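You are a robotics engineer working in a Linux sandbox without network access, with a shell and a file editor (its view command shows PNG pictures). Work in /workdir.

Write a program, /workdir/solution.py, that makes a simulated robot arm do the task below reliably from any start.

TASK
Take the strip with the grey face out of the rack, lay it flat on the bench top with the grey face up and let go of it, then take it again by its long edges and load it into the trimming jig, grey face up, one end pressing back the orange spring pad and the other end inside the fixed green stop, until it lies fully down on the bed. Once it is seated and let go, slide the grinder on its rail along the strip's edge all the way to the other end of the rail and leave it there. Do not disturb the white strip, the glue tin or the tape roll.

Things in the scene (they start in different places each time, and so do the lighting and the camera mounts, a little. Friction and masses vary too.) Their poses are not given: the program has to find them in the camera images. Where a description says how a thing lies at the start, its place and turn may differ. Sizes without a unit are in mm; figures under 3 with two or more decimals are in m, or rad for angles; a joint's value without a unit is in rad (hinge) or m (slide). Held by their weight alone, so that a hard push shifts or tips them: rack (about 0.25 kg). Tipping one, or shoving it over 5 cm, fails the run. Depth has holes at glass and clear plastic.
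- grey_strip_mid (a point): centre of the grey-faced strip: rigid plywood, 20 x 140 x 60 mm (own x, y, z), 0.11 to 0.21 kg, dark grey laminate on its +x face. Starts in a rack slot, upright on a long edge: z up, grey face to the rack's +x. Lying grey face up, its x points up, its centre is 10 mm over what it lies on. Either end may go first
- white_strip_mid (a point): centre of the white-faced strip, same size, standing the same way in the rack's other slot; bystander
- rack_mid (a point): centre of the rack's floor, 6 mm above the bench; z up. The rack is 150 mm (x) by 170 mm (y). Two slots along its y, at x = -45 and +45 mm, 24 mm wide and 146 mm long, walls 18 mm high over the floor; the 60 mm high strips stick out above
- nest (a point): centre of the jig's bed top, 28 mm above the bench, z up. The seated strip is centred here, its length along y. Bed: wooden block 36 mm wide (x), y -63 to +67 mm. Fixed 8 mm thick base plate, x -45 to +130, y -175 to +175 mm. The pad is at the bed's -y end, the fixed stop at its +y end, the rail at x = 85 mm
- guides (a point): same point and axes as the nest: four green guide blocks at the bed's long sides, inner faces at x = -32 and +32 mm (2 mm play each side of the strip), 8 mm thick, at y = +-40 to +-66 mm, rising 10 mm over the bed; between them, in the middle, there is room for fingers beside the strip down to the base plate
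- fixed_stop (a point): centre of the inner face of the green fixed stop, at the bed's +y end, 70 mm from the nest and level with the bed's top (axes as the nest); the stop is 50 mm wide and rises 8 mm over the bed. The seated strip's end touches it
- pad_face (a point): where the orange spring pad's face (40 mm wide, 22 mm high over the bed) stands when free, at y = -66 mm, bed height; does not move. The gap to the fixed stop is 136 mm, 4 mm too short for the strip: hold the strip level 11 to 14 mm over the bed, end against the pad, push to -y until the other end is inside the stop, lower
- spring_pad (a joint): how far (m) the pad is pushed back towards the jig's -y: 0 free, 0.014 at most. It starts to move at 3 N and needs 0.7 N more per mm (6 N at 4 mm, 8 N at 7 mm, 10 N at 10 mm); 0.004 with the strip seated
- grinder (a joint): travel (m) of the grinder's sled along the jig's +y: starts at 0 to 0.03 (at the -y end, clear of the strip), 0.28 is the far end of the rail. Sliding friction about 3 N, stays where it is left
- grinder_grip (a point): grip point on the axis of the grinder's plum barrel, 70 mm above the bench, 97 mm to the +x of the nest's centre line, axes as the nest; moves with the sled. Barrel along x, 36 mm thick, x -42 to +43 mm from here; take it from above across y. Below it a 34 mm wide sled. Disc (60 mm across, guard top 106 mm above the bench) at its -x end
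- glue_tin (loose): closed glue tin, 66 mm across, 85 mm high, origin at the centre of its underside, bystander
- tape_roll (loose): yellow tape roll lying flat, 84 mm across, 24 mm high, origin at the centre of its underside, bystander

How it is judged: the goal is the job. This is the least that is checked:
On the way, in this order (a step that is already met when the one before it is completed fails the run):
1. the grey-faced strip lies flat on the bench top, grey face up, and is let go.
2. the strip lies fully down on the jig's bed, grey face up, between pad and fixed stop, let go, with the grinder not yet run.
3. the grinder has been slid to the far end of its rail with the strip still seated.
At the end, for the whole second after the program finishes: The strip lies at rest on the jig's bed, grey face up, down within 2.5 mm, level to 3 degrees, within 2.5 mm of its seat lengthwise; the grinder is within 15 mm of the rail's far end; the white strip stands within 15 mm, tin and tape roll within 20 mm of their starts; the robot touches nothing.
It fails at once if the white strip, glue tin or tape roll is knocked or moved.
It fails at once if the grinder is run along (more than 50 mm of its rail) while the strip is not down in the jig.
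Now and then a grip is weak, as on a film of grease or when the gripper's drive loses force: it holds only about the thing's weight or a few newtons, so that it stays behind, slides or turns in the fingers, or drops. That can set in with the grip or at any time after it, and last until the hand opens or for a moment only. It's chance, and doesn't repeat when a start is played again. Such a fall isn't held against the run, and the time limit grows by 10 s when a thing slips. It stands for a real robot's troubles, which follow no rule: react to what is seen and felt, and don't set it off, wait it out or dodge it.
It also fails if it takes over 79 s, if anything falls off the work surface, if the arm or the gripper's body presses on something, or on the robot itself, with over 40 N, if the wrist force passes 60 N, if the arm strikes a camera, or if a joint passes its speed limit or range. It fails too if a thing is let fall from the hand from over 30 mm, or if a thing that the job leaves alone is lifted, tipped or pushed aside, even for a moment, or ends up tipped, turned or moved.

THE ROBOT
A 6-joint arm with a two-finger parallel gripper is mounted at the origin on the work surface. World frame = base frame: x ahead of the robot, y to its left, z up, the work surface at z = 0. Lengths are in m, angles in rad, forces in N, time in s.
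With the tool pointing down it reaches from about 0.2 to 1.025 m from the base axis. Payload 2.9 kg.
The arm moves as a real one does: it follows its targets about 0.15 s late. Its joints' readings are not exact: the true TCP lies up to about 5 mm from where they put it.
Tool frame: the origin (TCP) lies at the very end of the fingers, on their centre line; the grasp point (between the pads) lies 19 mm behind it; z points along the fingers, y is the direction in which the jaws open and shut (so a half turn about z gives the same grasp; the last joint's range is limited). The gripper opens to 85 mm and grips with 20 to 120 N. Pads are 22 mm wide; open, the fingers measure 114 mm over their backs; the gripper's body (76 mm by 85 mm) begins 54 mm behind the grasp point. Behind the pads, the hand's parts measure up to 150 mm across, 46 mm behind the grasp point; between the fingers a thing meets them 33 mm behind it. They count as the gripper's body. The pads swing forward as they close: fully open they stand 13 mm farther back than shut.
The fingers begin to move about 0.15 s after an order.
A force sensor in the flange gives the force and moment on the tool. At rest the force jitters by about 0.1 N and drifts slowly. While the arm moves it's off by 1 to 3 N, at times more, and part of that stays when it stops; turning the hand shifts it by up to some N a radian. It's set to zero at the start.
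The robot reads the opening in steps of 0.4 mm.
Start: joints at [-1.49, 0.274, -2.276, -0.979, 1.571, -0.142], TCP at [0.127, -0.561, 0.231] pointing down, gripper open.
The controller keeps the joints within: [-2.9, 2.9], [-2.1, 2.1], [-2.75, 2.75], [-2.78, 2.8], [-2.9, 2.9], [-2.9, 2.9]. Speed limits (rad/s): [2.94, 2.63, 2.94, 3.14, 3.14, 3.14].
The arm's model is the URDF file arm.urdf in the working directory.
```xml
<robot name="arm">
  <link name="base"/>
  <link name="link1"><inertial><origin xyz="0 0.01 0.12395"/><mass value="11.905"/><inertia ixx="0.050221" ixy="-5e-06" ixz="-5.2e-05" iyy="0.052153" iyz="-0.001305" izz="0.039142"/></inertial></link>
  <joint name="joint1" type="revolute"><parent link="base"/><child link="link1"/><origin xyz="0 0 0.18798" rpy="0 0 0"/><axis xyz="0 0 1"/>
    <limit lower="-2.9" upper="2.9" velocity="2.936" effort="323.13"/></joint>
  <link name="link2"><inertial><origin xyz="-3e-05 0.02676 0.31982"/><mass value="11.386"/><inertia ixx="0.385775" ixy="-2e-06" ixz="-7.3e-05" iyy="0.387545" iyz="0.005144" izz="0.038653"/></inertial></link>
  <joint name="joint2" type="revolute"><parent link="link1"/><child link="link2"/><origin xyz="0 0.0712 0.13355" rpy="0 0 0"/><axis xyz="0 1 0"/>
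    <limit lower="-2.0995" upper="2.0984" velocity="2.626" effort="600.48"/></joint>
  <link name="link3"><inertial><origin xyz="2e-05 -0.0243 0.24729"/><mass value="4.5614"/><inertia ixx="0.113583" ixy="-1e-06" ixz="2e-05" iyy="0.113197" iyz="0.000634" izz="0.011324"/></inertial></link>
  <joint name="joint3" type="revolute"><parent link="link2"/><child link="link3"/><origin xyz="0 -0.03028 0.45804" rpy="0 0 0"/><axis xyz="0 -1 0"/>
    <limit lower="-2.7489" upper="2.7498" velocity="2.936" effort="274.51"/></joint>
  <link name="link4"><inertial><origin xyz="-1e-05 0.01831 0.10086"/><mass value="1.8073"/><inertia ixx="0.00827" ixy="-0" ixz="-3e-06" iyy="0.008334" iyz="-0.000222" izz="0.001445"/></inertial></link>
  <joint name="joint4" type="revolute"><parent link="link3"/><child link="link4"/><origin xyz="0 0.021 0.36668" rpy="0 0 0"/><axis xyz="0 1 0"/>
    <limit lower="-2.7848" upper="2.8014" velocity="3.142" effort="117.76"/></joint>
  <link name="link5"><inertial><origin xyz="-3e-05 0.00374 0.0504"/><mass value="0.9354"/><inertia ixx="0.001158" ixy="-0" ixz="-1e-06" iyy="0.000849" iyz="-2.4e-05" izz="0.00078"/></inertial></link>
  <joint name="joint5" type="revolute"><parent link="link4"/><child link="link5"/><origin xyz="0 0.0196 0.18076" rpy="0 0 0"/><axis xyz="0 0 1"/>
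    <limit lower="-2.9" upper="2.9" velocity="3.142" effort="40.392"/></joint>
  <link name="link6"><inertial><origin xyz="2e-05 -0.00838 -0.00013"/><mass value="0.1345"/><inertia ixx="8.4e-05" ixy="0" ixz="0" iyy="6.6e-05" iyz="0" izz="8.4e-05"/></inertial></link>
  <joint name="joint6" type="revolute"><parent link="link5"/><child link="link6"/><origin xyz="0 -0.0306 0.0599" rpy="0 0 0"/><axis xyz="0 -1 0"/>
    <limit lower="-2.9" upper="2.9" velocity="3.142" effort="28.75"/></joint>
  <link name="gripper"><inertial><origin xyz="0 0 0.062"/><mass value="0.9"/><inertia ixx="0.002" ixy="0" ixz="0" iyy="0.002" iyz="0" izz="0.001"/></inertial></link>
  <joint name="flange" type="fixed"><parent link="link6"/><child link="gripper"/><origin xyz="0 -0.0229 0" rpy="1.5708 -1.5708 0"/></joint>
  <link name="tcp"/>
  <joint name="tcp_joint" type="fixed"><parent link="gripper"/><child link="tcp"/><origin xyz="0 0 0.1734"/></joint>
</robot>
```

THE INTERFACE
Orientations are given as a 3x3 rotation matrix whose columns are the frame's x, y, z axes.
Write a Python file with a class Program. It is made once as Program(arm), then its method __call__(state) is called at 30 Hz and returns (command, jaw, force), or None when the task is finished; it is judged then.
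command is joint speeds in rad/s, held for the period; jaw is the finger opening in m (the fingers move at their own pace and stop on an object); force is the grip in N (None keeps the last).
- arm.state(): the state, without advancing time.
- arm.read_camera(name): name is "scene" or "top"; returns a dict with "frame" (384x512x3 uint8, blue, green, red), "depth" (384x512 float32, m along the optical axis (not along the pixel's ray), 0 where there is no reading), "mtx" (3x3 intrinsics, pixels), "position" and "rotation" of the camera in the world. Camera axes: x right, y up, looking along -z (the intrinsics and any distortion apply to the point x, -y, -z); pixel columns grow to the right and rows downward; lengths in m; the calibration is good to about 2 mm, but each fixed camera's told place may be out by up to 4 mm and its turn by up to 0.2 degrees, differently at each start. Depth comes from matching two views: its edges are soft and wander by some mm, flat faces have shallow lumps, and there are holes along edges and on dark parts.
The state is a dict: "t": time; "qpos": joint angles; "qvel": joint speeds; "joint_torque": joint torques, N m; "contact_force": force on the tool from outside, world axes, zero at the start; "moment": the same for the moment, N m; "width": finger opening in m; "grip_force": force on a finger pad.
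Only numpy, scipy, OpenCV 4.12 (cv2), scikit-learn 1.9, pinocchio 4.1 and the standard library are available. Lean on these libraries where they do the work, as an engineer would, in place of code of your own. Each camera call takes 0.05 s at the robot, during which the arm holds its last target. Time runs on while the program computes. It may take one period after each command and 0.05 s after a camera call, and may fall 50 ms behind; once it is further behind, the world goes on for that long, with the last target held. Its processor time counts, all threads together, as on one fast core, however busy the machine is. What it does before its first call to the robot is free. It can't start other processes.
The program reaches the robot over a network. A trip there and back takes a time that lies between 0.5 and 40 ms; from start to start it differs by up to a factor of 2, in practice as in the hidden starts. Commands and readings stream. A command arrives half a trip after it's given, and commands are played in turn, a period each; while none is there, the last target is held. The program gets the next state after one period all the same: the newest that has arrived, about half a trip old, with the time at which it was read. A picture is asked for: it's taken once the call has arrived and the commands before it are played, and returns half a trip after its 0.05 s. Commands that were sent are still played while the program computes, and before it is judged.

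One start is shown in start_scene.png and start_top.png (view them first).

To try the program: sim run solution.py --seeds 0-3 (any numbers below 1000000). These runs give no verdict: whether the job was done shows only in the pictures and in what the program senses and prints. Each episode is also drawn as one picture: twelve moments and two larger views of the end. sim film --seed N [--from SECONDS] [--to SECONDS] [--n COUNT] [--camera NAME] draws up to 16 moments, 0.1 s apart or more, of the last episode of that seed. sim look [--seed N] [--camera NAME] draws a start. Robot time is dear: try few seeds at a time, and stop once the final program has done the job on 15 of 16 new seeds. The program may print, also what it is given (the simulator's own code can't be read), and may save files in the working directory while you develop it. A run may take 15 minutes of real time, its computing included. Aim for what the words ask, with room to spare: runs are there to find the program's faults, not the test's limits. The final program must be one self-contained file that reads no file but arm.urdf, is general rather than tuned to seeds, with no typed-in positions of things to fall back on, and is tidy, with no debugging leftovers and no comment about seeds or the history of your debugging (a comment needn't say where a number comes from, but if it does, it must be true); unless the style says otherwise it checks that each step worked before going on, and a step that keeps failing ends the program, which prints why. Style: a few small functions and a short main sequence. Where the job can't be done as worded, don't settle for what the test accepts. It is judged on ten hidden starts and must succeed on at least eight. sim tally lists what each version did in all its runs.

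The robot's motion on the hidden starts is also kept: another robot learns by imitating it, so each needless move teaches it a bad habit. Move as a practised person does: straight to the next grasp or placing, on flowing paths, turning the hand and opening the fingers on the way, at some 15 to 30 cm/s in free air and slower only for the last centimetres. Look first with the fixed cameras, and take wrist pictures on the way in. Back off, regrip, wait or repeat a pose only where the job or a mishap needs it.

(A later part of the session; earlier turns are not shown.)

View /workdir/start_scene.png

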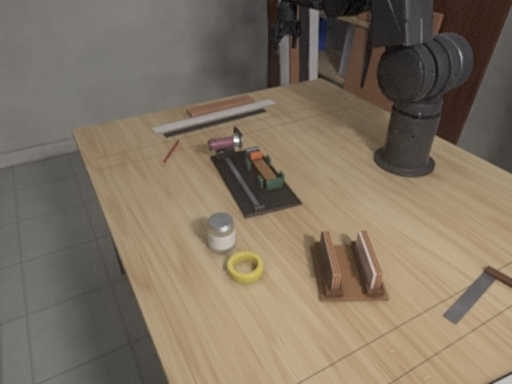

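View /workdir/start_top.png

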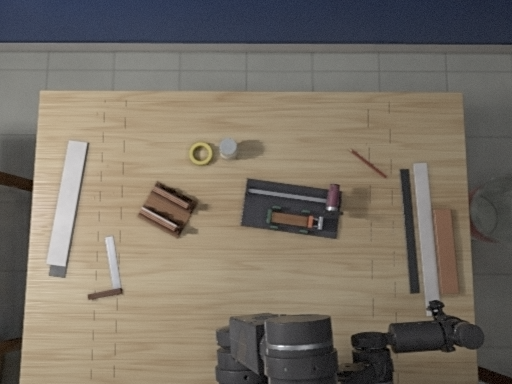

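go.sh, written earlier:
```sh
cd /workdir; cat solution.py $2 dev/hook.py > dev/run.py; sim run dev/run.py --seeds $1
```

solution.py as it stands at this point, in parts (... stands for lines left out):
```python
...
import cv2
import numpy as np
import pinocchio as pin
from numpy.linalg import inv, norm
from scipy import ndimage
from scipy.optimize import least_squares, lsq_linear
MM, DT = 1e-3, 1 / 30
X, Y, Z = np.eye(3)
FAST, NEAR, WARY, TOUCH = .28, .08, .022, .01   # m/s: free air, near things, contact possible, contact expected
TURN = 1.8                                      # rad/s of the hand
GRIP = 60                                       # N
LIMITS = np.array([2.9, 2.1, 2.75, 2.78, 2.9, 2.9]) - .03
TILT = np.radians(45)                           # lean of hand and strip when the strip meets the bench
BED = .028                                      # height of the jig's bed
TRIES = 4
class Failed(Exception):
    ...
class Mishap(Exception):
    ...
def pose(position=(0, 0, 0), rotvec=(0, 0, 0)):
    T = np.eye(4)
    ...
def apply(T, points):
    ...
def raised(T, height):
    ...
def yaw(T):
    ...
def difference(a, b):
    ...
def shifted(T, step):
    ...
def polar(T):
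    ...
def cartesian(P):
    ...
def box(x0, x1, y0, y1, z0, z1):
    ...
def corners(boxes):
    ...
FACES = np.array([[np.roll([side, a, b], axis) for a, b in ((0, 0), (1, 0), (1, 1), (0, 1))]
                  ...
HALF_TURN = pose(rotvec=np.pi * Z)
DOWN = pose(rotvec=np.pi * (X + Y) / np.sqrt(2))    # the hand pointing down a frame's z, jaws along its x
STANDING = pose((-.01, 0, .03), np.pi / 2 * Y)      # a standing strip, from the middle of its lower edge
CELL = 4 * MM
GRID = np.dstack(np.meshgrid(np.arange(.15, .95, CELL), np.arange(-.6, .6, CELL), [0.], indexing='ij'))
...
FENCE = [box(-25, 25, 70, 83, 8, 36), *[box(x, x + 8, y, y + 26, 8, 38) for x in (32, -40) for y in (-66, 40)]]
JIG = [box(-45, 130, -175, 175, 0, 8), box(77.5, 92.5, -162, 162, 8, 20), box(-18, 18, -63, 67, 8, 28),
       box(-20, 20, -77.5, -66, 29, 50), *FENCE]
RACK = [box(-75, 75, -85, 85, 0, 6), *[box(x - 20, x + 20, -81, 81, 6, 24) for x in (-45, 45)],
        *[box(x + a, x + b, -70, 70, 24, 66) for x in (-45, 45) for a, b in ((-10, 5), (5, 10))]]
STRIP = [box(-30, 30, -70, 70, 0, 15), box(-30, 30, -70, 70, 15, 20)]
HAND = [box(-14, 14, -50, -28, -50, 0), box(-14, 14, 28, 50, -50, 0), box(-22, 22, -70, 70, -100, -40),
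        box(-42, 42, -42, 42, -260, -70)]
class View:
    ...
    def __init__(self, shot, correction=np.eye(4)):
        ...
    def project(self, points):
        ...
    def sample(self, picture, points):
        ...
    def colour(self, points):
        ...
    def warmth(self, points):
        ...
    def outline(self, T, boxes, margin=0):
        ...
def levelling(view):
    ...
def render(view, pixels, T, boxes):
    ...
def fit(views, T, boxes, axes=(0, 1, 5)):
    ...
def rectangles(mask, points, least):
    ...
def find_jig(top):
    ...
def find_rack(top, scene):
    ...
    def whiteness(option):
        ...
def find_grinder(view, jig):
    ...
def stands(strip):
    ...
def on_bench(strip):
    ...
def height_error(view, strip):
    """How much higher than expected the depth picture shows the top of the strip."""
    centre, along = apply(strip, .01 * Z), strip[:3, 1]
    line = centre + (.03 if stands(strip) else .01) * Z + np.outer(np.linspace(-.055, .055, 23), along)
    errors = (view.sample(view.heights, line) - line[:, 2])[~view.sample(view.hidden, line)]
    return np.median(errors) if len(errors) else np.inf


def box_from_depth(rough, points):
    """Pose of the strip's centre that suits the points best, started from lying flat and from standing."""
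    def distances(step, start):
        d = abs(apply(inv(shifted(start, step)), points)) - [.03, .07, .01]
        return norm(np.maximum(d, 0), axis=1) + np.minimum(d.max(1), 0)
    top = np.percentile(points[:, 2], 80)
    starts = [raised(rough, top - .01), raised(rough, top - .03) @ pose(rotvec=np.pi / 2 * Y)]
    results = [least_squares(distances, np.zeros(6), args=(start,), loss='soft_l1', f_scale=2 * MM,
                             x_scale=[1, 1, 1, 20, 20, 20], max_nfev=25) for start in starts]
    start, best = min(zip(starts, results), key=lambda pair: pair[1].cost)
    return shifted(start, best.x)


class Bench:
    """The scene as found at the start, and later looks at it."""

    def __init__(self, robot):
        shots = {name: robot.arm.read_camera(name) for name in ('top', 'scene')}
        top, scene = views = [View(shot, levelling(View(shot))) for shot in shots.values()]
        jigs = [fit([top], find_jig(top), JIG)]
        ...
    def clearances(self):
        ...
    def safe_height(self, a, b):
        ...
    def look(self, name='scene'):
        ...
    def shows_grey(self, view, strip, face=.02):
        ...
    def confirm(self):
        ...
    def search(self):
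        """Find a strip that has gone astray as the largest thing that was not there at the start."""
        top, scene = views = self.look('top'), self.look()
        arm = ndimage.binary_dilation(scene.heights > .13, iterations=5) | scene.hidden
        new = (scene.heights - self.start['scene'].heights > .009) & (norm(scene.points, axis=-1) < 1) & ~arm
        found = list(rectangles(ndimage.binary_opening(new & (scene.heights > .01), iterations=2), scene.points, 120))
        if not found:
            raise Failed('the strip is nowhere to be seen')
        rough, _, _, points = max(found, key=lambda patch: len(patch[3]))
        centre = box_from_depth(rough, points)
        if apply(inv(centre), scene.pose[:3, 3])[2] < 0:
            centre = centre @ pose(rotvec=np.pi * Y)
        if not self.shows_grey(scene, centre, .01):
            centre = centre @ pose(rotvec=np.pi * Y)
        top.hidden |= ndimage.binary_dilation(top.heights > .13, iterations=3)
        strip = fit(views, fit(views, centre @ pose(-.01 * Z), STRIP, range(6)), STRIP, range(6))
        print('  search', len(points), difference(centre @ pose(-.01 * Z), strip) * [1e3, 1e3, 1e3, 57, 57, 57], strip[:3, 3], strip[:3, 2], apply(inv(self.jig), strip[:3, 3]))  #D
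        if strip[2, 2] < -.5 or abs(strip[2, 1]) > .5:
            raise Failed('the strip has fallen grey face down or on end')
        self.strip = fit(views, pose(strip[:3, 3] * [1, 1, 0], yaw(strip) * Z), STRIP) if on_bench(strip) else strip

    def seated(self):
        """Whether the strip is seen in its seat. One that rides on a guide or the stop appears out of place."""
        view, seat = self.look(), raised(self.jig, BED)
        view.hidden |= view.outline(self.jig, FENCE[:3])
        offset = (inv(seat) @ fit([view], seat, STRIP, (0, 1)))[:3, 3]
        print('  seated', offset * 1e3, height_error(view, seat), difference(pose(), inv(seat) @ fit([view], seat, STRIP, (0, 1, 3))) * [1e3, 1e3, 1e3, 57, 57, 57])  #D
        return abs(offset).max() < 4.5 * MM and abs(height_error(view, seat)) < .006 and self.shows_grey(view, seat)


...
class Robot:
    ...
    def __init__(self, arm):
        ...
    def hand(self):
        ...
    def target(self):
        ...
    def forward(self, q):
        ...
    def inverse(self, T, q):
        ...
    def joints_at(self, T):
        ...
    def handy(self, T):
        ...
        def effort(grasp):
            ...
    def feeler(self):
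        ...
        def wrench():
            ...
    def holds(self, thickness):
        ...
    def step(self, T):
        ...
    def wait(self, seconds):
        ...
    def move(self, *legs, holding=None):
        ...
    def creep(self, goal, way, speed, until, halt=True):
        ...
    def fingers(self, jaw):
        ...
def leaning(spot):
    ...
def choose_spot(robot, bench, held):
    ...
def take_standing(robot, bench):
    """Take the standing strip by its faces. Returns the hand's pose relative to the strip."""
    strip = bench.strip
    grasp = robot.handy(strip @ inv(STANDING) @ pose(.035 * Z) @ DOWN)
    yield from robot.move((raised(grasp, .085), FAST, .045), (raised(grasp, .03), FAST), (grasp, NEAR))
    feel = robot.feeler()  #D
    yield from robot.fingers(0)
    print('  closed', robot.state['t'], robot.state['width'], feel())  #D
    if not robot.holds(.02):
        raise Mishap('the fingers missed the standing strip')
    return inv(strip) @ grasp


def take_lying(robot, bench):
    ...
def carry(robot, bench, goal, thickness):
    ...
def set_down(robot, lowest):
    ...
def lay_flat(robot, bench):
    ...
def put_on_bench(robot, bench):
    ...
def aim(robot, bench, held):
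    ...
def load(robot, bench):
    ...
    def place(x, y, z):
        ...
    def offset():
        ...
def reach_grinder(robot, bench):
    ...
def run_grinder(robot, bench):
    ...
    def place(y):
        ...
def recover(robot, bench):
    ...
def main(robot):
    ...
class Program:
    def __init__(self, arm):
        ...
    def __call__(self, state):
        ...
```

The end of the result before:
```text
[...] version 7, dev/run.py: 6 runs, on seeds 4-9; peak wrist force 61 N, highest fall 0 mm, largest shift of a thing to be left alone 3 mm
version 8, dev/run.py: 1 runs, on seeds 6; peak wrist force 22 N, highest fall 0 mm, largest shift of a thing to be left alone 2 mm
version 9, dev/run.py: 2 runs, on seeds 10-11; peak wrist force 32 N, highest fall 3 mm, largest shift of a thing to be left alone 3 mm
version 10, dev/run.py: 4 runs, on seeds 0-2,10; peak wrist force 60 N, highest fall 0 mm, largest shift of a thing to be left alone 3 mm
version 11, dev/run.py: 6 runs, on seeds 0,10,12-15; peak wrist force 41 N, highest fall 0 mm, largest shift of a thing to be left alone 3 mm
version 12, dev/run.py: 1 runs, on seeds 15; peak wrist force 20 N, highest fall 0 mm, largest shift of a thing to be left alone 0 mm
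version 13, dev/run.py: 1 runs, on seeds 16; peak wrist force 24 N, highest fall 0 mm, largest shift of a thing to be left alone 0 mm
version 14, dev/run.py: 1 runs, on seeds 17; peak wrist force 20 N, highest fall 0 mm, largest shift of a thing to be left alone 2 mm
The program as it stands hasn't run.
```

```bash
cd /workdir && sed -n 713,760p dev/src.py; sim --help; ls data | wc -l
```

```text
def main(robot):
    bench = Bench(robot)
    for _ in range(TRIES):
        try:
            if (yield from seat_strip(robot, bench)):
                break
        except Mishap as mishap:
            print(f"{robot.state['t']:.1f} s: {mishap}")
            yield from recover(robot, bench)
    else:
        raise Failed(f'the strip is not seated after {TRIES} tries')
    if not (yield from run_grinder(robot, bench)):
        yield from reach_grinder(robot, bench)
        if not (yield from run_grinder(robot, bench)):
            raise Failed('the grinder does not reach the end of its rail')
    print('Done.')


class Program:
    def __init__(self, arm):
        self.robot = Robot(arm)
        self.job = main(self.robot)

    def __call__(self, state):
        self.robot.state = state
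        try:
            speeds = next(self.job, None)
        except (Failed, Mishap) as reason:
            print('Stopped:', reason)
            return None
        return None if speeds is None else (speeds, self.robot.jaw, GRIP)
usage: sim [-h] {run,look,film,tally} ...

positional arguments:
  {run,look,film,tally}

options:
  -h, --help            show this help message and exit
40
```

```bash
cd /workdir && ls -t data | head -5; cat dev/log.py; python - <<'E'
import pickle,glob,numpy as np,re
np.set_printoptions(precision=1,suppress=True,linewidth=200)
for f in sorted(glob.glob('data/run*.pkl'),key=lambda f:int(re.findall(r'\d+',f)[0]))[-16:]:
    log,_=pickle.load(open(f,'rb'))
    if len(log)<100: continue
    w=np.array([l[0]['width'] for l in log]); F=np.array([l[0]['contact_force'] for l in log]); j=np.array([l[2] for l in log])
    i=np.nonzero(j==0)[0][0]
    d=F[i:i+45]-F[i+3]
    print(f,i,np.linalg.norm(d[::2,:2],axis=1))
E
```

```text
run27.pkl
run26.pkl
run25.pkl
run24.pkl
run23.pkl
import sys,pickle; sys.path.insert(0,'dev')
from src import *
np.set_printoptions(precision=1,suppress=True,linewidth=220,floatmode='fixed')
log,shots=pickle.load(open(f'data/run{sys.argv[1]}.pkl','rb'))
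class A:
    def state(s): return log[0][0]
r=Robot(A()); a,b=float(sys.argv[2]),float(sys.argv[3]); n=int(sys.argv[4]) if len(sys.argv)>4 else 1
for st,q,jaw in log[::n]:
    if a<=st['t']<=b:
        p=r.forward(st['qpos'])[:3,3]*1e3; c=r.forward(q)[:3,3]*1e3
        print(f"{st['t']:.2f}",p,'lead',c-p,'F',st['contact_force'],'M(cNm)',st['moment']*100,f"w {st['width']*1e3:.1f}/{jaw*1e3:.0f} g {st['grip_force']:.0f}")
data/run12.pkl 150 [0.  0.5 0.4 0.3 0.4 4.2 1.9 1.3 1.1 1.6 1.6 0.8 0.5 1.3 1.2 1.2 0.5 1.  0.4 1.1 0.8 1.  0.8]
data/run13.pkl 146 [0.5 0.1 0.3 0.2 0.3 2.6 0.9 2.  5.7 6.8 6.5 4.8 0.8 0.1 0.5 0.5 0.9 1.2 1.2 1.7 1.4 1.5 1.3]
data/run14.pkl 136 [0.8 0.1 0.2 0.3 0.6 3.5 0.2 0.5 0.6 0.6 0.6 2.6 1.1 0.5 1.2 0.3 0.2 2.6 3.2 3.3 2.5 1.5 0.7]
data/run15.pkl 136 [0.7 0.1 0.3 0.1 0.7 3.3 0.3 1.  0.5 0.4 0.9 3.1 0.8 0.9 1.3 1.3 0.6 2.2 3.2 3.9 2.5 1.5 1.4]
data/run16.pkl 160 [0.2 0.4 0.6 0.4 0.2 8.6 1.6 0.9 1.  1.2 1.  1.4 0.4 0.8 1.4 1.9 0.6 1.3 1.1 1.8 2.6 0.9 1.5]
data/run17.pkl 154 [0.4 0.4 0.7 0.1 5.8 4.8 0.7 0.6 0.7 0.5 0.6 0.5 1.2 1.3 0.6 0.2 0.8 0.5 1.4 1.8 1.8 1.8 2.9]
data/run18.pkl 166 [0.3 0.5 0.1 0.3 0.4 1.1 1.2 0.9 0.9 1.3 1.2 0.7 0.5 0.  1.5 0.3 0.4 2.6 2.2 1.2 0.7 0.7 1.2]
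data/run19.pkl 154 [1.  0.2 0.1 0.3 5.7 4.9 0.6 0.4 0.5 0.4 0.5 0.5 1.  1.5 0.9 0.7 0.2 1.5 0.5 3.  1.7 1.7 3.3]
data/run20.pkl 136 [0.8 0.1 0.2 0.3 0.6 3.5 0.2 0.5 0.6 0.6 0.8 1.2 1.  0.5 1.1 0.4 0.3 2.6 3.2 3.3 2.5 1.5 0.7]
data/run21.pkl 162 [0.7 0.3 0.2 0.4 0.3 0.6 2.4 2.5 3.9 8.6 8.4 6.3 0.1 0.5 0.3 0.7 0.9 1.  1.5 1.8 0.8 1.6 1.7]
data/run22.pkl 161 [0.5 0.5 0.6 0.2 0.3 0.9 1.3 1.6 1.3 1.6 1.3 1.1 0.5 0.9 0.7 0.7 0.9 1.6 0.7 1.5 0.2 1.3 1.5]
data/run23.pkl 156 [0.4 0.1 0.2 0.2 0.1 3.6 1.3 1.4 1.  1.3 1.7 0.6 0.5 0.5 0.2 0.4 2.1 0.4 1.8 0.8 1.4 1.5 0.9]
data/run24.pkl 144 [0.4 0.4 0.3 0.4 0.7 0.8 0.2 0.6 0.3 0.3 0.3 3.1 0.7 1.2 0.8 1.3 1.3 1.9 3.8 1.4 1.2 0.8 1.5]
data/run25.pkl 144 [0.4 0.7 0.4 0.4 0.6 0.6 0.2 0.4 0.6 0.5 0.5 3.3 0.7 0.6 1.2 1.  1.1 0.8 2.7 1.6 2.1 0.9 1.2]
data/run26.pkl 136 [0.4 0.  0.4 0.4 0.6 1.3 0.5 0.2 0.1 3.1 2.5 1.3 0.5 0.9 0.5 1.3 1.4 1.  1.6 2.9 2.2 1.7 2.3]
data/run27.pkl 142 [0.2 0.1 0.3 0.3 0.7 6.1 0.9 1.1 1.  1.2 0.9 1.4 0.6 0.3 1.1 0.7 0.9 1.6 1.8 1.9 2.1 1.5 1. ]
```

```bash
cd /workdir && cat > dev/drop.py <<'E'

def PROBE(*a):
    yield from ()
def AIM_FAULT(b): return 0
WHEN = {}
_carry = carry
_n = [0]
def carry(robot, bench, goal, thickness):
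    _n[0] += 1
    what = WHEN.get(_n[0])
    start = robot.target; done = False
    for v in _carry(robot, bench, goal, thickness):
        share = 1 - norm((goal - robot.target)[:2, 3]) / norm((goal - start)[:2, 3])
        if what and not done and share > what[1]:
            done = True
            print('INJECT', what, robot.state['t'], robot.target[:3, 3])
            if what[0] == 'drop': robot.jaw = thickness + .01
            else: robot.slackened = True
        yield v
E
(cat dev/drop.py; echo "WHEN.update({1:('drop',.45),2:('slack',.5)})") > dev/f1.py; bash dev/go.sh 18 dev/f1.py
```

```text
seed 18: ran (11.91 s, 0.39 s of it while the program computed)
  peaks (forces smoothed over 0.04 s; joint_speed as a share of its limit): {'wrist_N': 17.56, 'joint_speed': 0.48}
  printed:
    log 28
      closed 5.6167 0.019007999999999997 [-0.2664 -0.6553 -0.2256 -0.0231  0.1652  0.0614]
      spot [0.694 0.296] -66.90112358601695
    INJECT ('drop', 0.45) 6.65 [0.571  0.2946 0.1326]
    6.9 s: the strip slipped out of the fingers
      confirm [ 0.  0.  0. -0. -0.  0.] -0.0661786248467397
      search 1395 [-0.2935 -0.1484 -1.5124 -2.2133  3.598   0.3118] [0.6591 0.2675 0.0175] [-0.0578 -0.0459 -0.9973] [0.2276 0.3478 0.0175]
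    Stopped: the strip has fallen grey face down or on end
seed 18 drawn, picture: /workdir/pics/film_41_18.png
1 run
```

View /workdir/pics/film_41_18.png

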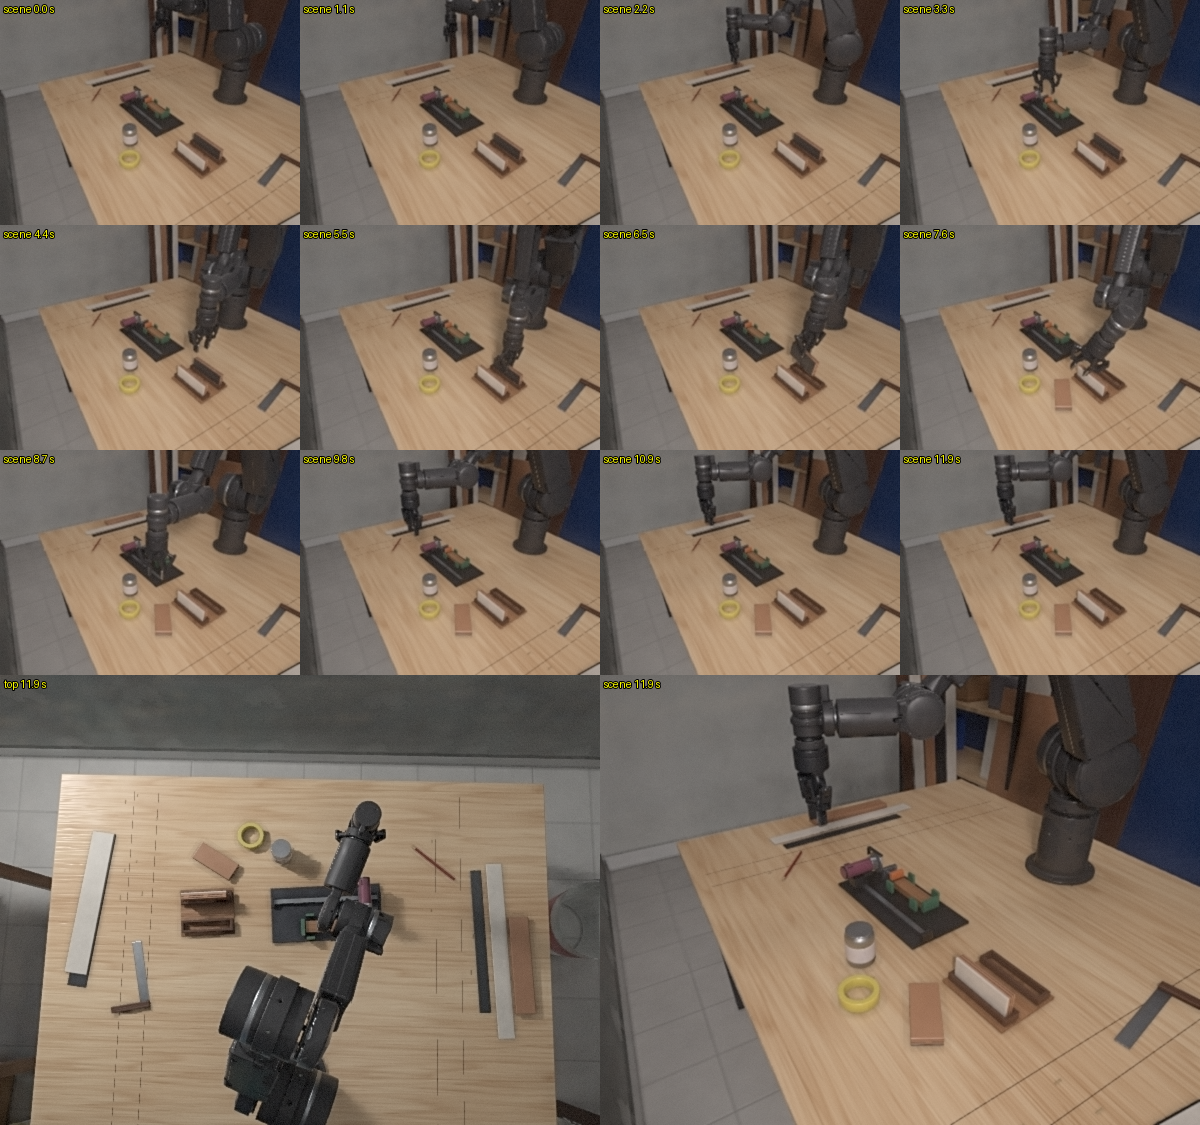

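```bash
cd /workdir && python - <<'E'
import pickle,glob,numpy as np,re
from scipy import ndimage
np.set_printoptions(precision=1,suppress=True,linewidth=200)
ng=0
for f in sorted(glob.glob('data/run*.pkl'),key=lambda f:int(re.findall(r'\d+',f)[0])):
    log,_=pickle.load(open(f,'rb'))
    if len(log)<100: continue
    w=np.array([l[0]['width'] for l in log]); g=np.array([l[0]['grip_force'] for l in log]); j=np.array([l[2] for l in log]);t=np.array([l[0]['t'] for l in log])
    lab,n=ndimage.label(j==0); out=[]
    for k in range(1,n+1):
        i=np.nonzero(lab==k)[0]; ng+=1
        ii=i[22:]
        if len(ii)==0: continue
        low=ii[g[ii]<30]
        out.append(f"[{t[i[0]]:.1f}-{t[i[-1]]:.1f} w{np.median(w[ii])*1e3:.0f} g{np.median(g[ii]):.0f}"+(f" LOW {t[low[0]]:.1f}-{t[low[-1]]:.1f} min {g[low].min():.1f} wmin {w[ii].min()*1e3:.0f}" if len(low) else '')+']')
    print(f[5:],*out)
print(ng)
E
```

```text
run0.pkl [5.8-9.8 w19 g59]
run2.pkl [6.0-10.3 w19 g59] [13.5-20.8 w57 g107] [24.0-25.1 w35 g32]
run3.pkl [5.6-9.7 w19 g59] [12.5-16.5 w58 g65 LOW 13.8-13.9 min 12.0 wmin 58] [23.5-26.6 w59 g64] [33.5-36.7 w59 g64]
run4.pkl [5.9-10.1 w19 g59] [12.9-25.1 w58 g68]
run5.pkl [5.1-9.0 w19 g59] [11.8-24.3 w58 g65]
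run6.pkl [5.9-10.3 w19 g59] [13.0-24.9 w58 g65]
run7.pkl [5.9-10.4 w19 g59] [13.2-24.8 w58 g65]
run8.pkl [5.4-9.7 w19 g59] [12.5-21.2 w58 g64] [23.3-32.0 w58 g64] [34.1-35.0 w60 g4 LOW 34.8-35.0 min 0.0 wmin 56] [37.7-50.0 w58 g65]
run9.pkl [5.3-9.5 w19 g21 LOW 6.1-9.5 min 20.4 wmin 19] [12.3-24.0 w58 g65]
run10.pkl [4.9-9.1 w19 g59] [11.9-22.8 w58 g65]
run11.pkl [5.0-9.2 w19 g59] [11.9-23.8 w58 g64]
run12.pkl [5.5-6.5 w20 g3 LOW 6.2-6.5 min 0.0 wmin 14] [8.7-12.9 w19 g59] [15.8-23.3 w58 g64]
run13.pkl [5.3-9.8 w19 g59] [12.5-25.6 w58 g65]
run14.pkl [5.1-8.9 w19 g59] [11.7-22.0 w58 g64] [29.8-33.9 w58 g64] [36.0-48.5 w58 g65]
run15.pkl [5.0-9.1 w19 g59] [11.9-21.6 w58 g64]
run16.pkl [5.8-10.2 w19 g59] [13.0-18.8 w58 g64]
run17.pkl [5.7-9.7 w19 g59] [12.5-22.1 w58 g65] [24.1-33.7 w58 g65] [35.8-42.3 w58 g65 LOW 41.0-41.1 min 15.3 wmin 58]
run18.pkl [6.0-10.2 w19 g59] [12.9-19.2 w58 g64]
run19.pkl [5.7-9.8 w19 g59] [12.6-20.6 w58 g65]
run20.pkl [5.1-9.3 w20 g19 LOW 5.8-9.3 min 19.4 wmin 19] [12.1-19.5 w58 g64]
run21.pkl [5.9-10.5 w19 g59] [13.3-19.8 w58 g64]
run22.pkl [5.8-10.4 w19 g59] [13.2-20.1 w58 g64]
run23.pkl [5.6-10.1 w19 g59] [12.8-19.6 w58 g64]
run24.pkl [5.3-9.3 w19 g59] [12.1-19.9 w58 g64] [28.4-35.0 w59 g64] [37.1-45.0 w58 g65]
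run25.pkl [5.3-9.4 w19 g31] [12.2-19.9 w58 g64]
run26.pkl [5.2-9.6 w19 g59] [12.3-22.1 w58 g65]
run27.pkl [5.3-9.6 w19 g38] [12.4-26.2 w58 g65]
run28.pkl [5.2-6.6 w19 g64 LOW 5.9-6.0 min 10.5 wmin 19]
67
```

```bash
cd /workdir && (cat dev/drop.py; echo "WHEN.update({1:('drop',.97),2:('slack',.5),4:('drop',.8)})") > dev/f1.py; bash dev/go.sh 19 dev/f1.py
```

```text
seed 19: ran (32.11 s, 0.38 s of it while the program computed)
  peaks (forces smoothed over 0.04 s; joint_speed as a share of its limit): {'wrist_N': 18.7, 'joint_speed': 0.56}
  printed:
    log 29
      closed 5.6 0.019007999999999997 [-0.2068  0.1863  0.437  -0.1158 -0.0409 -0.0021]
      spot [0.614 0.392] -57.444354104997174
    6.2 s: the strip slipped out of the fingers
      confirm [ 0.  0.  0.  0.  0. -0.] -0.0008654970526695283
      closed 8.7667 0.019007999999999997 [-0.0547  0.3106 -0.6743  0.1307  0.2171 -0.0526]
      spot [0.614 0.392] -57.444354104997174
    INJECT ('slack', 0.5) 9.7667 [0.5478 0.3241 0.137 ]
      touch 12.7667 [0.6402 0.3172 0.3245]
      confirm [ 2.0844 -3.6822  0.      0.     -0.     -0.6334] -0.0006493120267987255
      closed 15.9333 0.058212 [ 1.2098  0.5766  1.6314  1.9888 -3.7049  1.6525]
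      aim 19.6667 [2.9801 2.4263 0.    ] -0.3081509705700203 False
      pressed 21.3583 [ 0.2603 -2.3013 13.5092] [-0.     -1.6605 13.6444] [ 1.0923  7.4645  1.8509  1.3319 -0.034   0.1152]
      lowered 23.3917 0.0 [-0.0526 -2.7798  0.5028] [-4.7287  9.3186 12.929 ] [1.6392 1.1759 0.0021]
      x at z=13,10,7,4: [ 0.5082 -0.0889 -0.3171 -0.1603]
      seated [-0.9462 -0.0526] 0.0004770871698856344 [ 0.3176  2.4543 -0.0009 -0.0379  0.      0.    ]
      end 29.35 [102.6149 141.0003  54.6257] [  5.315  -11.0178  -2.8805  -1.9414  -1.0494   0.1348]
      grinder 0.1410000000000003
    Done.
seed 19 drawn, picture: /workdir/pics/film_42_19.png
1 run
```

```bash
cd /workdir && bash dev/go.sh 20 dev/f1.py
```

```text
seed 20: ran (36.33 s, 0.5 s of it while the program computed)
  peaks (forces smoothed over 0.04 s; joint_speed as a share of its limit): {'wrist_N': 20.3, 'joint_speed': 0.71}
  printed:
    log 30
      closed 5.6833 0.019007999999999997 [-3.8911 -3.0232 14.1409 -0.5514  0.7921  0.0818]
      spot [0.518 0.088] -110.35840497427303
    INJECT ('drop', 0.97) 7.25 [0.5108 0.0829 0.1185]
    7.5 s: the strip slipped out of the fingers
      confirm [ 0.  0.  0.  0. -0. -0.] -0.06635762853804045
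      search 961 [ -4.1627 -25.4795  -9.2013 -13.4801   1.8059  -1.2876] [0.5428 0.0701 0.0228] [-0.2656 -0.9523  0.1504] [0.0966 0.2533 0.0228]
      closed 13.95 0.019007999999999997 [-0.3538 -0.6531 -0.1926 -0.0527  0.049   0.0173]
      spot [0.534 0.088] -110.64210497800735
    INJECT ('slack', 0.5) 14.65 [0.5349 0.0686 0.09  ]
      touch 17.95 [ 0.2148  0.1591 -3.059 ]
      confirm [ 2.9069  0.4884  0.      0.     -0.     -0.811 ] -0.001071989051997662
      closed 21.1083 0.058212 [ 1.1408  0.0568  1.424   0.2518 -4.123   0.393 ]
      aim 23.4417 [ 1.6547 -0.2298  0.    ] 4.131976263863358 False
      pressed 25.075 [ 0.8774 -1.8591 14.7789] [ 0.     -0.6699 14.0401] [-1.2126  7.9738  0.9222  1.4273  0.1497  0.1072]
      lowered 27.1417 0.0 [-0.9061 -1.1681  0.0402] [-3.4919  8.4822 11.0792] [1.5076 0.8126 0.0157]
      x at z=13,10,7,4: [ 0.2881 -0.7394 -1.2907 -1.0231]
      seated [-1.8229  0.6901] -0.000993057668209077 [-0.2074  2.9235  0.0058  0.0054 -0.      0.    ]
      end 33.5667 [102.5195 143.78    54.488 ] [ 3.2575 -8.8653 -2.7217 -1.389  -0.6143  0.0698]
      grinder 0.1430000000000003
    Done.
seed 20 drawn, picture: /workdir/pics/film_43_20.png
1 run
```

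```bash
cd /workdir && python dev/log.py 30 4.3 6.6 2; sim film --seed 20 --from 4.5 --to 15 --n 16
```

View /workdir/pics/film_43_20.png

```text
4.32 [396.9 227.6 137.4] lead [-32.2  33.2  -9.4] F [-0.5 -6.4 -1.0] M(cNm) [ -8.4   0.6 -11.8] w 45.1/45 g 0
4.38 [386.5 240.6 135.5] lead [-30.8  29.3 -13.1] F [-0.1 -7.6  0.3] M(cNm) [ -7.3  -0.7 -12.8] w 45.1/45 g 0
4.45 [376.2 252.9 133.6] lead [-26.6  22.9 -21.0] F [ 0.5 -6.8  0.2] M(cNm) [ -7.0   2.4 -13.2] w 45.1/45 g 0
4.52 [367.0 264.0 131.0] lead [-20.4  14.7 -32.0] F [ 0.9 -6.2  1.4] M(cNm) [ -5.5   4.0 -12.7] w 45.1/45 g 0
4.58 [359.9 272.9 126.0] lead [-14.2   6.6 -41.4] F [ 0.6 -5.0  0.5] M(cNm) [ -6.7   2.9 -14.2] w 45.1/45 g 0
4.65 [355.1 278.8 116.9] lead [ -9.5   0.8 -44.3] F [-0.5 -5.5  1.6] M(cNm) [ -5.3   4.6 -13.9] w 45.1/45 g 0
4.72 [351.8 281.4 103.2] lead [ -6.2  -1.9 -39.1] F [ 0.1 -6.1  1.0] M(cNm) [ -4.6   2.8 -13.5] w 45.1/45 g 0
4.78 [349.0 281.5  87.4] lead [ -3.4  -1.9 -29.5] F [ 1.1 -6.7  0.8] M(cNm) [ -6.3  -0.2 -12.0] w 45.1/45 g 0
4.85 [345.9 280.0  72.9] lead [ -0.3  -0.5 -20.4] F [ 0.6 -7.0 -0.5] M(cNm) [ -8.5  -2.6 -12.1] w 45.1/45 g 0
4.92 [343.4 278.7  62.6] lead [  2.2   0.9 -14.7] F [-0.2 -6.6 -0.0] M(cNm) [ -8.6  -2.3 -12.1] w 45.1/45 g 0
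4.98 [342.3 278.1  56.0] lead [  3.3   1.5 -11.8] F [ 0.3 -6.8  0.1] M(cNm) [ -8.5  -0.7 -13.3] w 45.1/45 g 0
5.05 [342.6 278.3  51.7] lead [ 3.0  1.3 -9.6] F [ 0.3 -7.4  1.0] M(cNm) [ -8.7  -1.2 -12.9] w 45.1/45 g 0
5.12 [343.3 278.6  48.0] lead [ 2.3  0.9 -6.9] F [ 0.7 -7.0  0.0] M(cNm) [ -9.0  -1.1 -13.7] w 45.1/45 g 0
5.18 [343.9 279.0  45.0] lead [ 1.7  0.6 -4.0] F [ 0.3 -7.1  0.2] M(cNm) [ -9.8  -1.4 -14.7] w 45.1/45 g 0
5.25 [344.5 279.3  42.9] lead [ 1.1  0.3 -1.9] F [ 0.2 -7.1  0.5] M(cNm) [ -8.5  -0.5 -14.5] w 45.1/0 g 0
5.32 [345.0 279.5  42.0] lead [ 0.7  0.0 -1.0] F [ 0.1 -7.6  0.4] M(cNm) [ -9.6  -1.9 -15.6] w 45.1/0 g 0
5.38 [345.4 279.8  41.9] lead [ 0.2 -0.2 -0.9] F [ 0.1 -7.0  0.4] M(cNm) [ -8.7  -1.8 -13.8] w 45.1/0 g 0
5.45 [345.7 280.0  42.2] lead [-0.1 -0.4 -1.2] F [ 0.0 -7.0  0.2] M(cNm) [ -9.2  -0.4 -13.5] w 40.4/0 g 0
5.52 [345.9 280.1  42.3] lead [-0.3 -0.5 -1.3] F [-0.1 -7.2  0.7] M(cNm) [ -8.7  -1.6 -14.0] w 30.5/0 g 0
5.58 [346.0 280.1  42.3] lead [-0.4 -0.6 -1.3] F [ 0.3 -6.6  0.7] M(cNm) [ -5.1  -5.7 -12.9] w 20.6/0 g 0
5.65 [346.3 280.2  42.5] lead [-0.6 -0.7 -1.5] F [-1.6 -8.6 10.0] M(cNm) [-40.1  32.2  -7.8] w 19.0/0 g 60
5.72 [346.3 280.3  42.5] lead [-0.7 -0.7 -1.3] F [-4.7 -9.9 18.1] M(cNm) [-67.6 101.6  -5.3] w 19.0/0 g 61
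5.78 [346.3 280.3  42.5] lead [-0.7 -0.7 -0.2] F [ -5.7 -10.3  20.0] M(cNm) [-69.9 116.4  -4.9] w 19.0/0 g 61
5.85 [346.3 280.3  42.5] lead [-0.7 -0.7  2.7] F [ -5.8 -10.3  19.5] M(cNm) [-70.5 117.4  -3.5] w 19.0/0 g 61
5.92 [346.3 280.3  42.5] lead [-0.7 -0.7  8.5] F [ -5.6 -10.3  19.2] M(cNm) [-67.8 117.2  -3.7] w 19.0/0 g 61
5.98 [346.2 280.2  42.5] lead [-0.6 -0.7 17.9] F [ 2.3 -4.5 12.7] M(cNm) [ 34.7 -45.0  -8.0] w 19.0/0 g 60
6.05 [345.4 279.8  43.1] lead [ 0.2 -0.2 30.4] F [-0.4 -7.4 -3.0] M(cNm) [-10.0   4.3 -11.7] w 19.0/0 g 59
6.12 [345.8 280.0  47.7] lead [-0.0 -0.5 41.8] F [ 0.3 -6.2 -3.2] M(cNm) [ -6.8  -0.1 -13.0] w 19.0/0 g 59
6.18 [346.1 280.2  56.9] lead [ 0.9 -1.6 49.0] F [ 0.6 -7.2 -1.8] M(cNm) [ -8.9  -1.9 -14.1] w 19.0/0 g 59
6.25 [346.1 280.2  70.0] lead [ 5.0 -4.3 49.2] F [ 0.7 -6.4 -1.8] M(cNm) [ -8.1   0.4 -11.4] w 19.0/0 g 59
6.32 [346.9 280.6  86.4] lead [ 12.1 -10.3  41.1] F [-0.4 -6.1 -1.6] M(cNm) [ -4.4   5.8 -13.6] w 19.0/0 g 59
6.38 [349.7 279.6 104.1] lead [ 20.7 -17.7  27.1] F [-0.9 -6.4 -1.0] M(cNm) [ -1.5   2.5 -11.5] w 19.0/0 g 59
6.45 [354.1 276.1 119.1] lead [ 29.5 -24.8  13.0] F [-1.2 -7.8  0.3] M(cNm) [ -3.7  11.4 -12.5] w 19.0/0 g 59
6.52 [362.3 270.2 128.7] lead [ 34.8 -30.6   3.3] F [-1.1 -6.2  0.2] M(cNm) [ -0.3  13.2 -12.5] w 19.0/0 g 59
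6.58 [373.3 261.7 132.3] lead [ 37.0 -34.5  -0.2] F [-0.9 -8.5 -1.7] M(cNm) [  4.1  11.6 -13.6] w 19.0/0 g 59
picture: /workdir/pics/part_1_20.png
```

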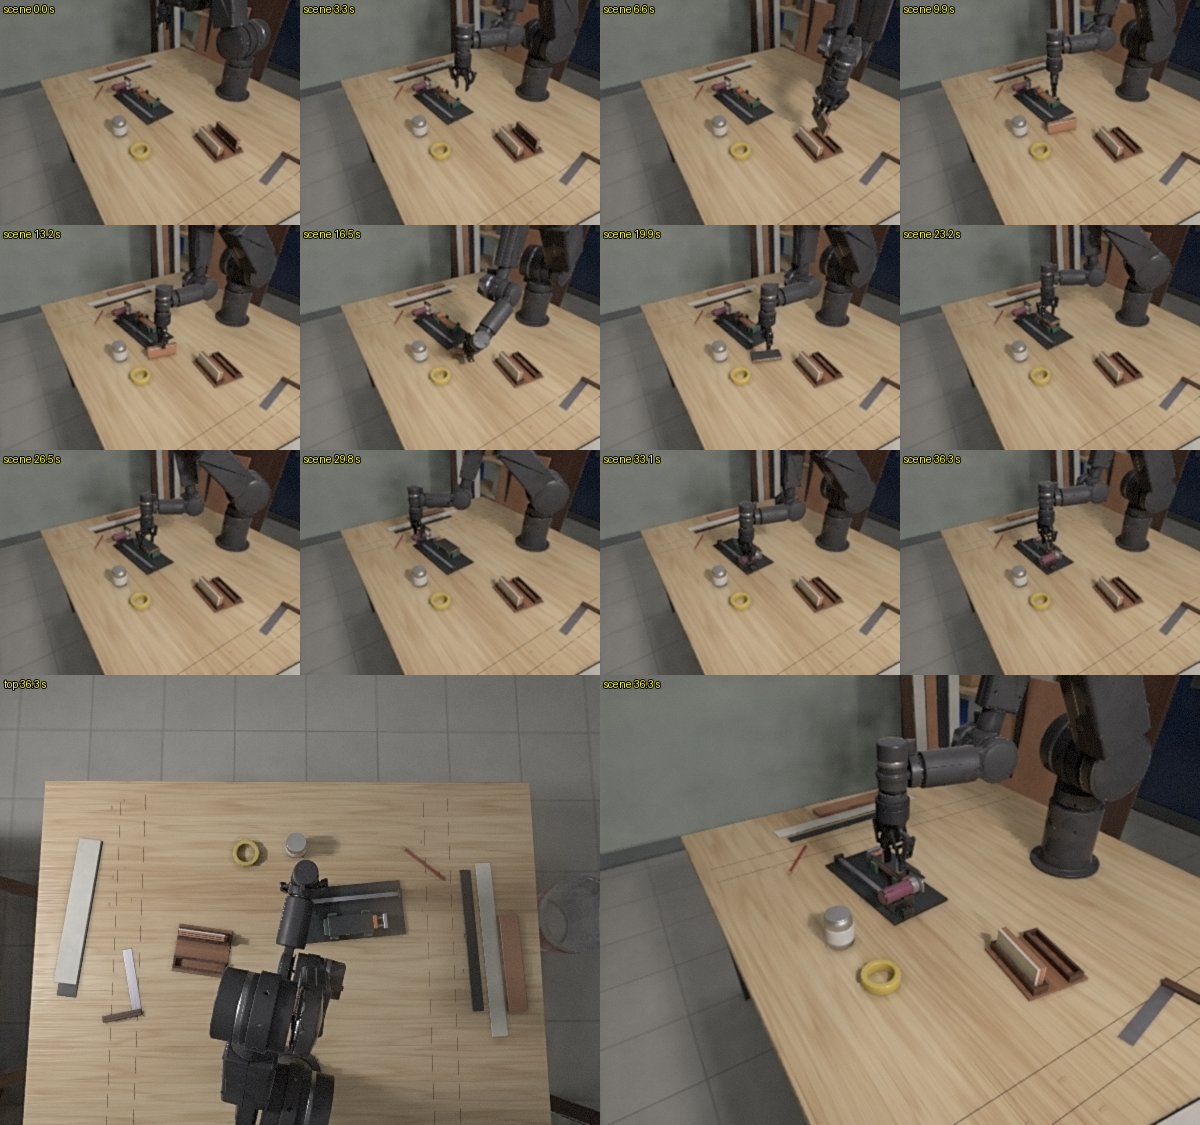

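```bash
cd /workdir && cat dev/replay.py; python dev/replay.py 30; python dev/log.py 30 13.2 14.4 2
```

View /workdir/pics/search.png

```text
import sys,pickle; sys.path.insert(0,'dev')
from src import *
np.set_printoptions(precision=4,suppress=True,linewidth=200)
def load(k):
    log,shots=pickle.load(open(f'data/run{k}.pkl','rb'));ts=np.array([l[0]['t'] for l in log])
    class A:
        i=0
        def state(s): return log[0][0]
        def read_camera(s,n):
            x=shots[s.i];s.i+=1;assert x[0]==n;r.state=log[min(np.searchsorted(ts,x[2]),len(log)-1)][0];return x[1]
    a=A();r=Robot(a);return a,r,Bench(r),shots
def draw(v,T,B=STRIP,h=40,z=8):
    c=np.round(v.project(T[:3,3]));im=cv2.resize(cv2.getRectSubPix(np.clip(v.image*1.5,0,255).astype('u1'),(2*h+1,2*h+1),tuple(map(float,c))),None,fx=z,fy=z,interpolation=cv2.INTER_CUBIC)
    for q in v.project(apply(T,corners(B[-1:]))).reshape(-1,4,2)[[5]]: cv2.polylines(im,[np.int32((q-c+h+.5)*z)],1,(0,255,255))
    return im
if __name__=='__main__':
    a,r,b,shots=load(int(sys.argv[1]));o=[]
    for i,s in enumerate(shots):
        if i and s[0]=='top':
            a.i=i
            try: b.search()
            except Failed as e: print(e)
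            a.i=i;o.append(np.vstack([draw(b.look(n),b.strip) for n in ('top','scene')]))
    cv2.imwrite('pics/search.png',np.hstack(o))
  search 961 [ -4.2445 -25.548   -9.8132 -13.6609   1.5834  -1.2425] [0.5427 0.07   0.0222] [-0.265  -0.9521  0.1525] [0.0965 0.2533 0.0222]
13.25 [539.9  60.3  47.5] lead [  0.2   0.3 -14.5] F [-3.3 -2.7  1.2] M(cNm) [-5.0  6.7 -2.6] w 45.1/45 g 0
13.32 [540.7  60.3  42.9] lead [ -0.6   0.3 -12.3] F [-3.2 -1.7  0.2] M(cNm) [-3.3  3.8 -3.2] w 45.1/45 g 0
13.38 [541.5  60.2  39.0] lead [-1.4  0.3 -9.5] F [-2.9 -2.0  0.3] M(cNm) [-2.8  5.0 -1.9] w 45.1/45 g 0
13.45 [541.6  60.2  35.3] lead [-1.5  0.3 -6.0] F [-3.0 -2.8  0.7] M(cNm) [-4.0  2.6 -1.4] w 45.1/45 g 0
13.52 [541.2  60.2  32.4] lead [-1.1  0.3 -3.1] F [-2.7 -2.0  0.1] M(cNm) [-4.1  3.0 -2.7] w 45.1/0 g 0
13.58 [540.8  60.2  30.8] lead [-0.7  0.3 -1.5] F [-3.1 -2.4  0.2] M(cNm) [-3.6  6.0 -3.9] w 45.1/0 g 0
13.65 [540.7  60.3  30.4] lead [-0.6  0.3 -1.1] F [-3.0 -2.4  0.6] M(cNm) [-3.0  4.4 -2.1] w 45.1/0 g 0
13.72 [540.9  60.2  30.5] lead [-0.8  0.3 -1.2] F [-3.0 -2.2  0.6] M(cNm) [-3.4  3.0 -1.6] w 40.4/0 g 0
13.78 [541.0  60.3  30.6] lead [-0.9  0.2 -1.3] F [-2.6 -1.7  1.0] M(cNm) [ 7.2  1.0 -1.9] w 30.5/0 g 0
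13.85 [541.0  60.6  30.6] lead [-0.9 -0.1 -1.3] F [-2.8 -1.3  0.5] M(cNm) [ 9.4  2.6 -1.7] w 20.6/0 g 0
13.92 [541.1  60.7  30.8] lead [-1.0 -0.2 -1.5] F [-2.9 -2.3  0.1] M(cNm) [-8.4  6.7 -2.5] w 19.0/0 g 59
13.98 [541.1  60.8  30.8] lead [-1.0 -0.2 -1.4] F [-3.1 -2.9  0.4] M(cNm) [-11.9   6.4  -2.7] w 19.0/0 g 59
14.05 [541.2  60.8  30.8] lead [-1.1 -0.2 -0.2] F [-7.9 -1.6 16.6] M(cNm) [ -3.5 107.0  -2.6] w 19.0/0 g 61
14.12 [541.2  60.8  30.8] lead [-1.1 -0.3  2.7] F [-8.5 -2.3 19.4] M(cNm) [-16.5 116.0  -2.3] w 19.0/0 g 61
14.18 [541.2  60.8  30.8] lead [-1.1 -0.3  8.5] F [-8.3 -2.4 19.1] M(cNm) [-20.4 113.6  -1.8] w 19.0/0 g 61
14.25 [541.2  60.8  30.8] lead [-1.1 -0.3 17.8] F [-2.1 -3.0 10.3] M(cNm) [-23.3  -4.0  -3.8] w 19.0/0 g 60
14.32 [540.2  60.9  31.3] lead [-0.2 -0.2 29.6] F [-3.2 -2.2 -2.3] M(cNm) [-2.2  5.5 -0.4] w 19.0/0 g 59
14.38 [540.4  60.8  35.9] lead [-0.7  0.3 37.5] F [-2.0 -1.9 -3.2] M(cNm) [-2.1  3.6 -0.6] w 19.0/0 g 59
```

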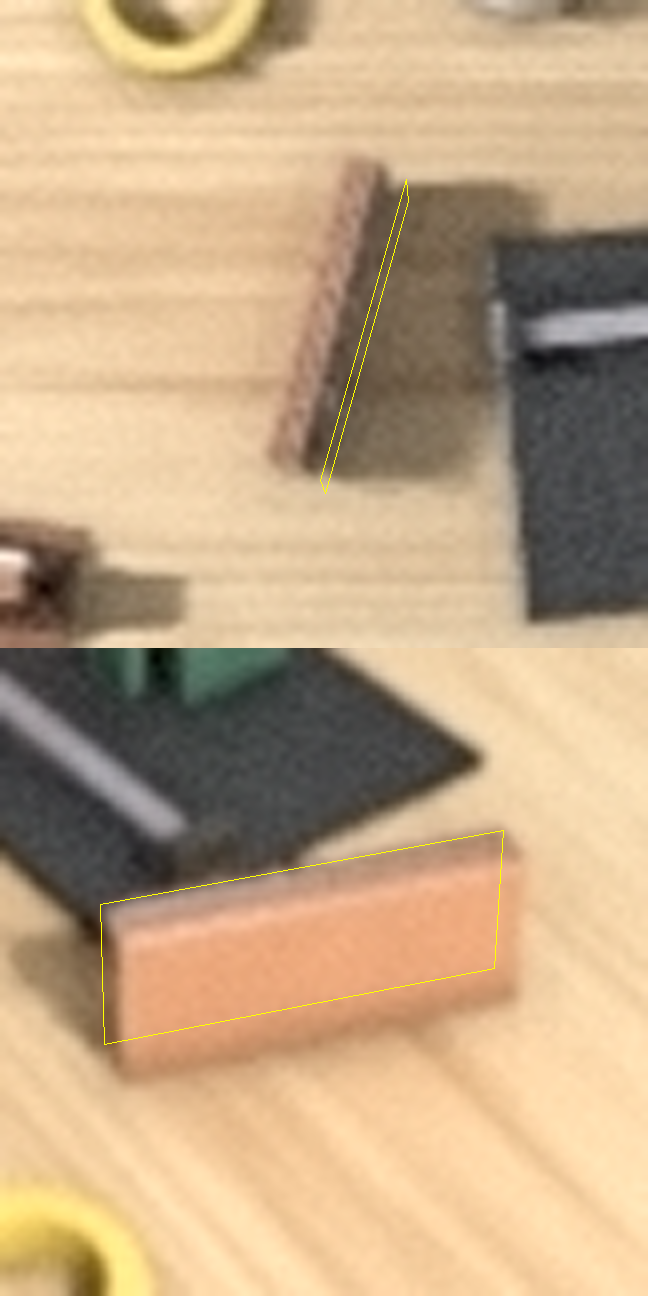

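```bash
cd /workdir && python - <<'E'
s=open('dev/src.py').read()
a=s.index("def box_from_depth"); b=s.index("class Bench")
s=s[:a]+'''def box_from_depth(rough, points, eye):
    """Pose of the strip's centre that suits the points best, started from lying flat and from standing."""
    def distances(step, start):
        d = abs(apply(inv(shifted(start, step)), points)) - [.03, .07, .01]
        return norm(np.maximum(d, 0), axis=1) + np.minimum(d.max(1), 0)
    top, behind = np.percentile(points[:, 2], 80), -.01 * np.sign(apply(inv(rough), eye)[0])
    starts = [raised(rough, top - .01), rough @ pose((behind, 0, top - .03), np.pi / 2 * Y)]
    results = [least_squares(distances, np.zeros(6), args=(start,), loss='soft_l1', f_scale=2 * MM,
                             x_scale=[1, 1, 1, 20, 20, 20], max_nfev=25) for start in starts]
    start, best = min(zip(starts, results), key=lambda pair: pair[1].cost)
    return shifted(start, best.x)


'''+s[b:]
a=s.index("        centre = box_from_depth(rough, points)"); b=s.index("    def seated")
s=s[:a]+'''        centre = box_from_depth(rough, points, scene.pose[:3, 3])
        if (apply(inv(centre), scene.pose[:3, 3])[2] > 0) != self.shows_grey(scene, centre, 0):
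            centre = centre @ pose(rotvec=np.pi * Y)
        if centre[2, 2] < -.5 or abs(centre[2, 1]) > .5:
            raise Failed('the strip has fallen grey face down or on end')
        if stands(centre):
            self.strip = pose(centre[:3, 3] - .03 * Z, np.arctan2(centre[1, 2], centre[0, 2]) * Z) @ STANDING
            print('  search', centre[:3, 3], centre[:3, 2])  #D
            return
        top.hidden |= ndimage.binary_dilation(top.heights > .13, iterations=3)
        self.strip = fit(views, fit(views, centre @ pose(-.01 * Z), STRIP, range(6)), STRIP, range(6))
        print('  search', len(points), difference(centre @ pose(-.01 * Z), self.strip) * [1e3, 1e3, 1e3, 57, 57, 57], self.strip[:3, 3], self.strip[:3, 2])  #D
        if on_bench(self.strip):
            self.strip = fit(views, pose(self.strip[:3, 3] * [1, 1, 0], yaw(self.strip) * Z), STRIP)

'''+s[b:]
s=s.replace("(raised(grasp, .085), FAST, .045)","(raised(grasp, .085), FAST, .056)")
open('dev/src.py','w').write(s)
E
for k in 14 24 28; do python dev/replay.py $k; cp pics/search.png pics/s$k.png; done; python dev/replay.py 30; python - <<'E'
import cv2,numpy as np
cv2.imwrite('/workdir/pics/search.png',cv2.resize(np.hstack([cv2.imread(f'/workdir/pics/{n}.png') for n in ('search','s14','s24')]),None,fx=.6,fy=.6))
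E
```

View /workdir/pics/search.png

```text
  search 720 [ 0.9612  4.7118  3.9531 -1.0539  0.1929 -3.0876] [ 0.577  -0.1023  0.0389] [-0.0366  0.006   0.9993]
  search 485 [ 1.7383 -1.8701 -1.2042  0.8653  2.77    1.2287] [ 0.3769 -0.3027  0.0413] [0.052  0.1104 0.9925]
the strip has fallen grey face down or on end
  search [0.5445 0.0859 0.0311] [-0.2448 -0.9658 -0.086 ]
```

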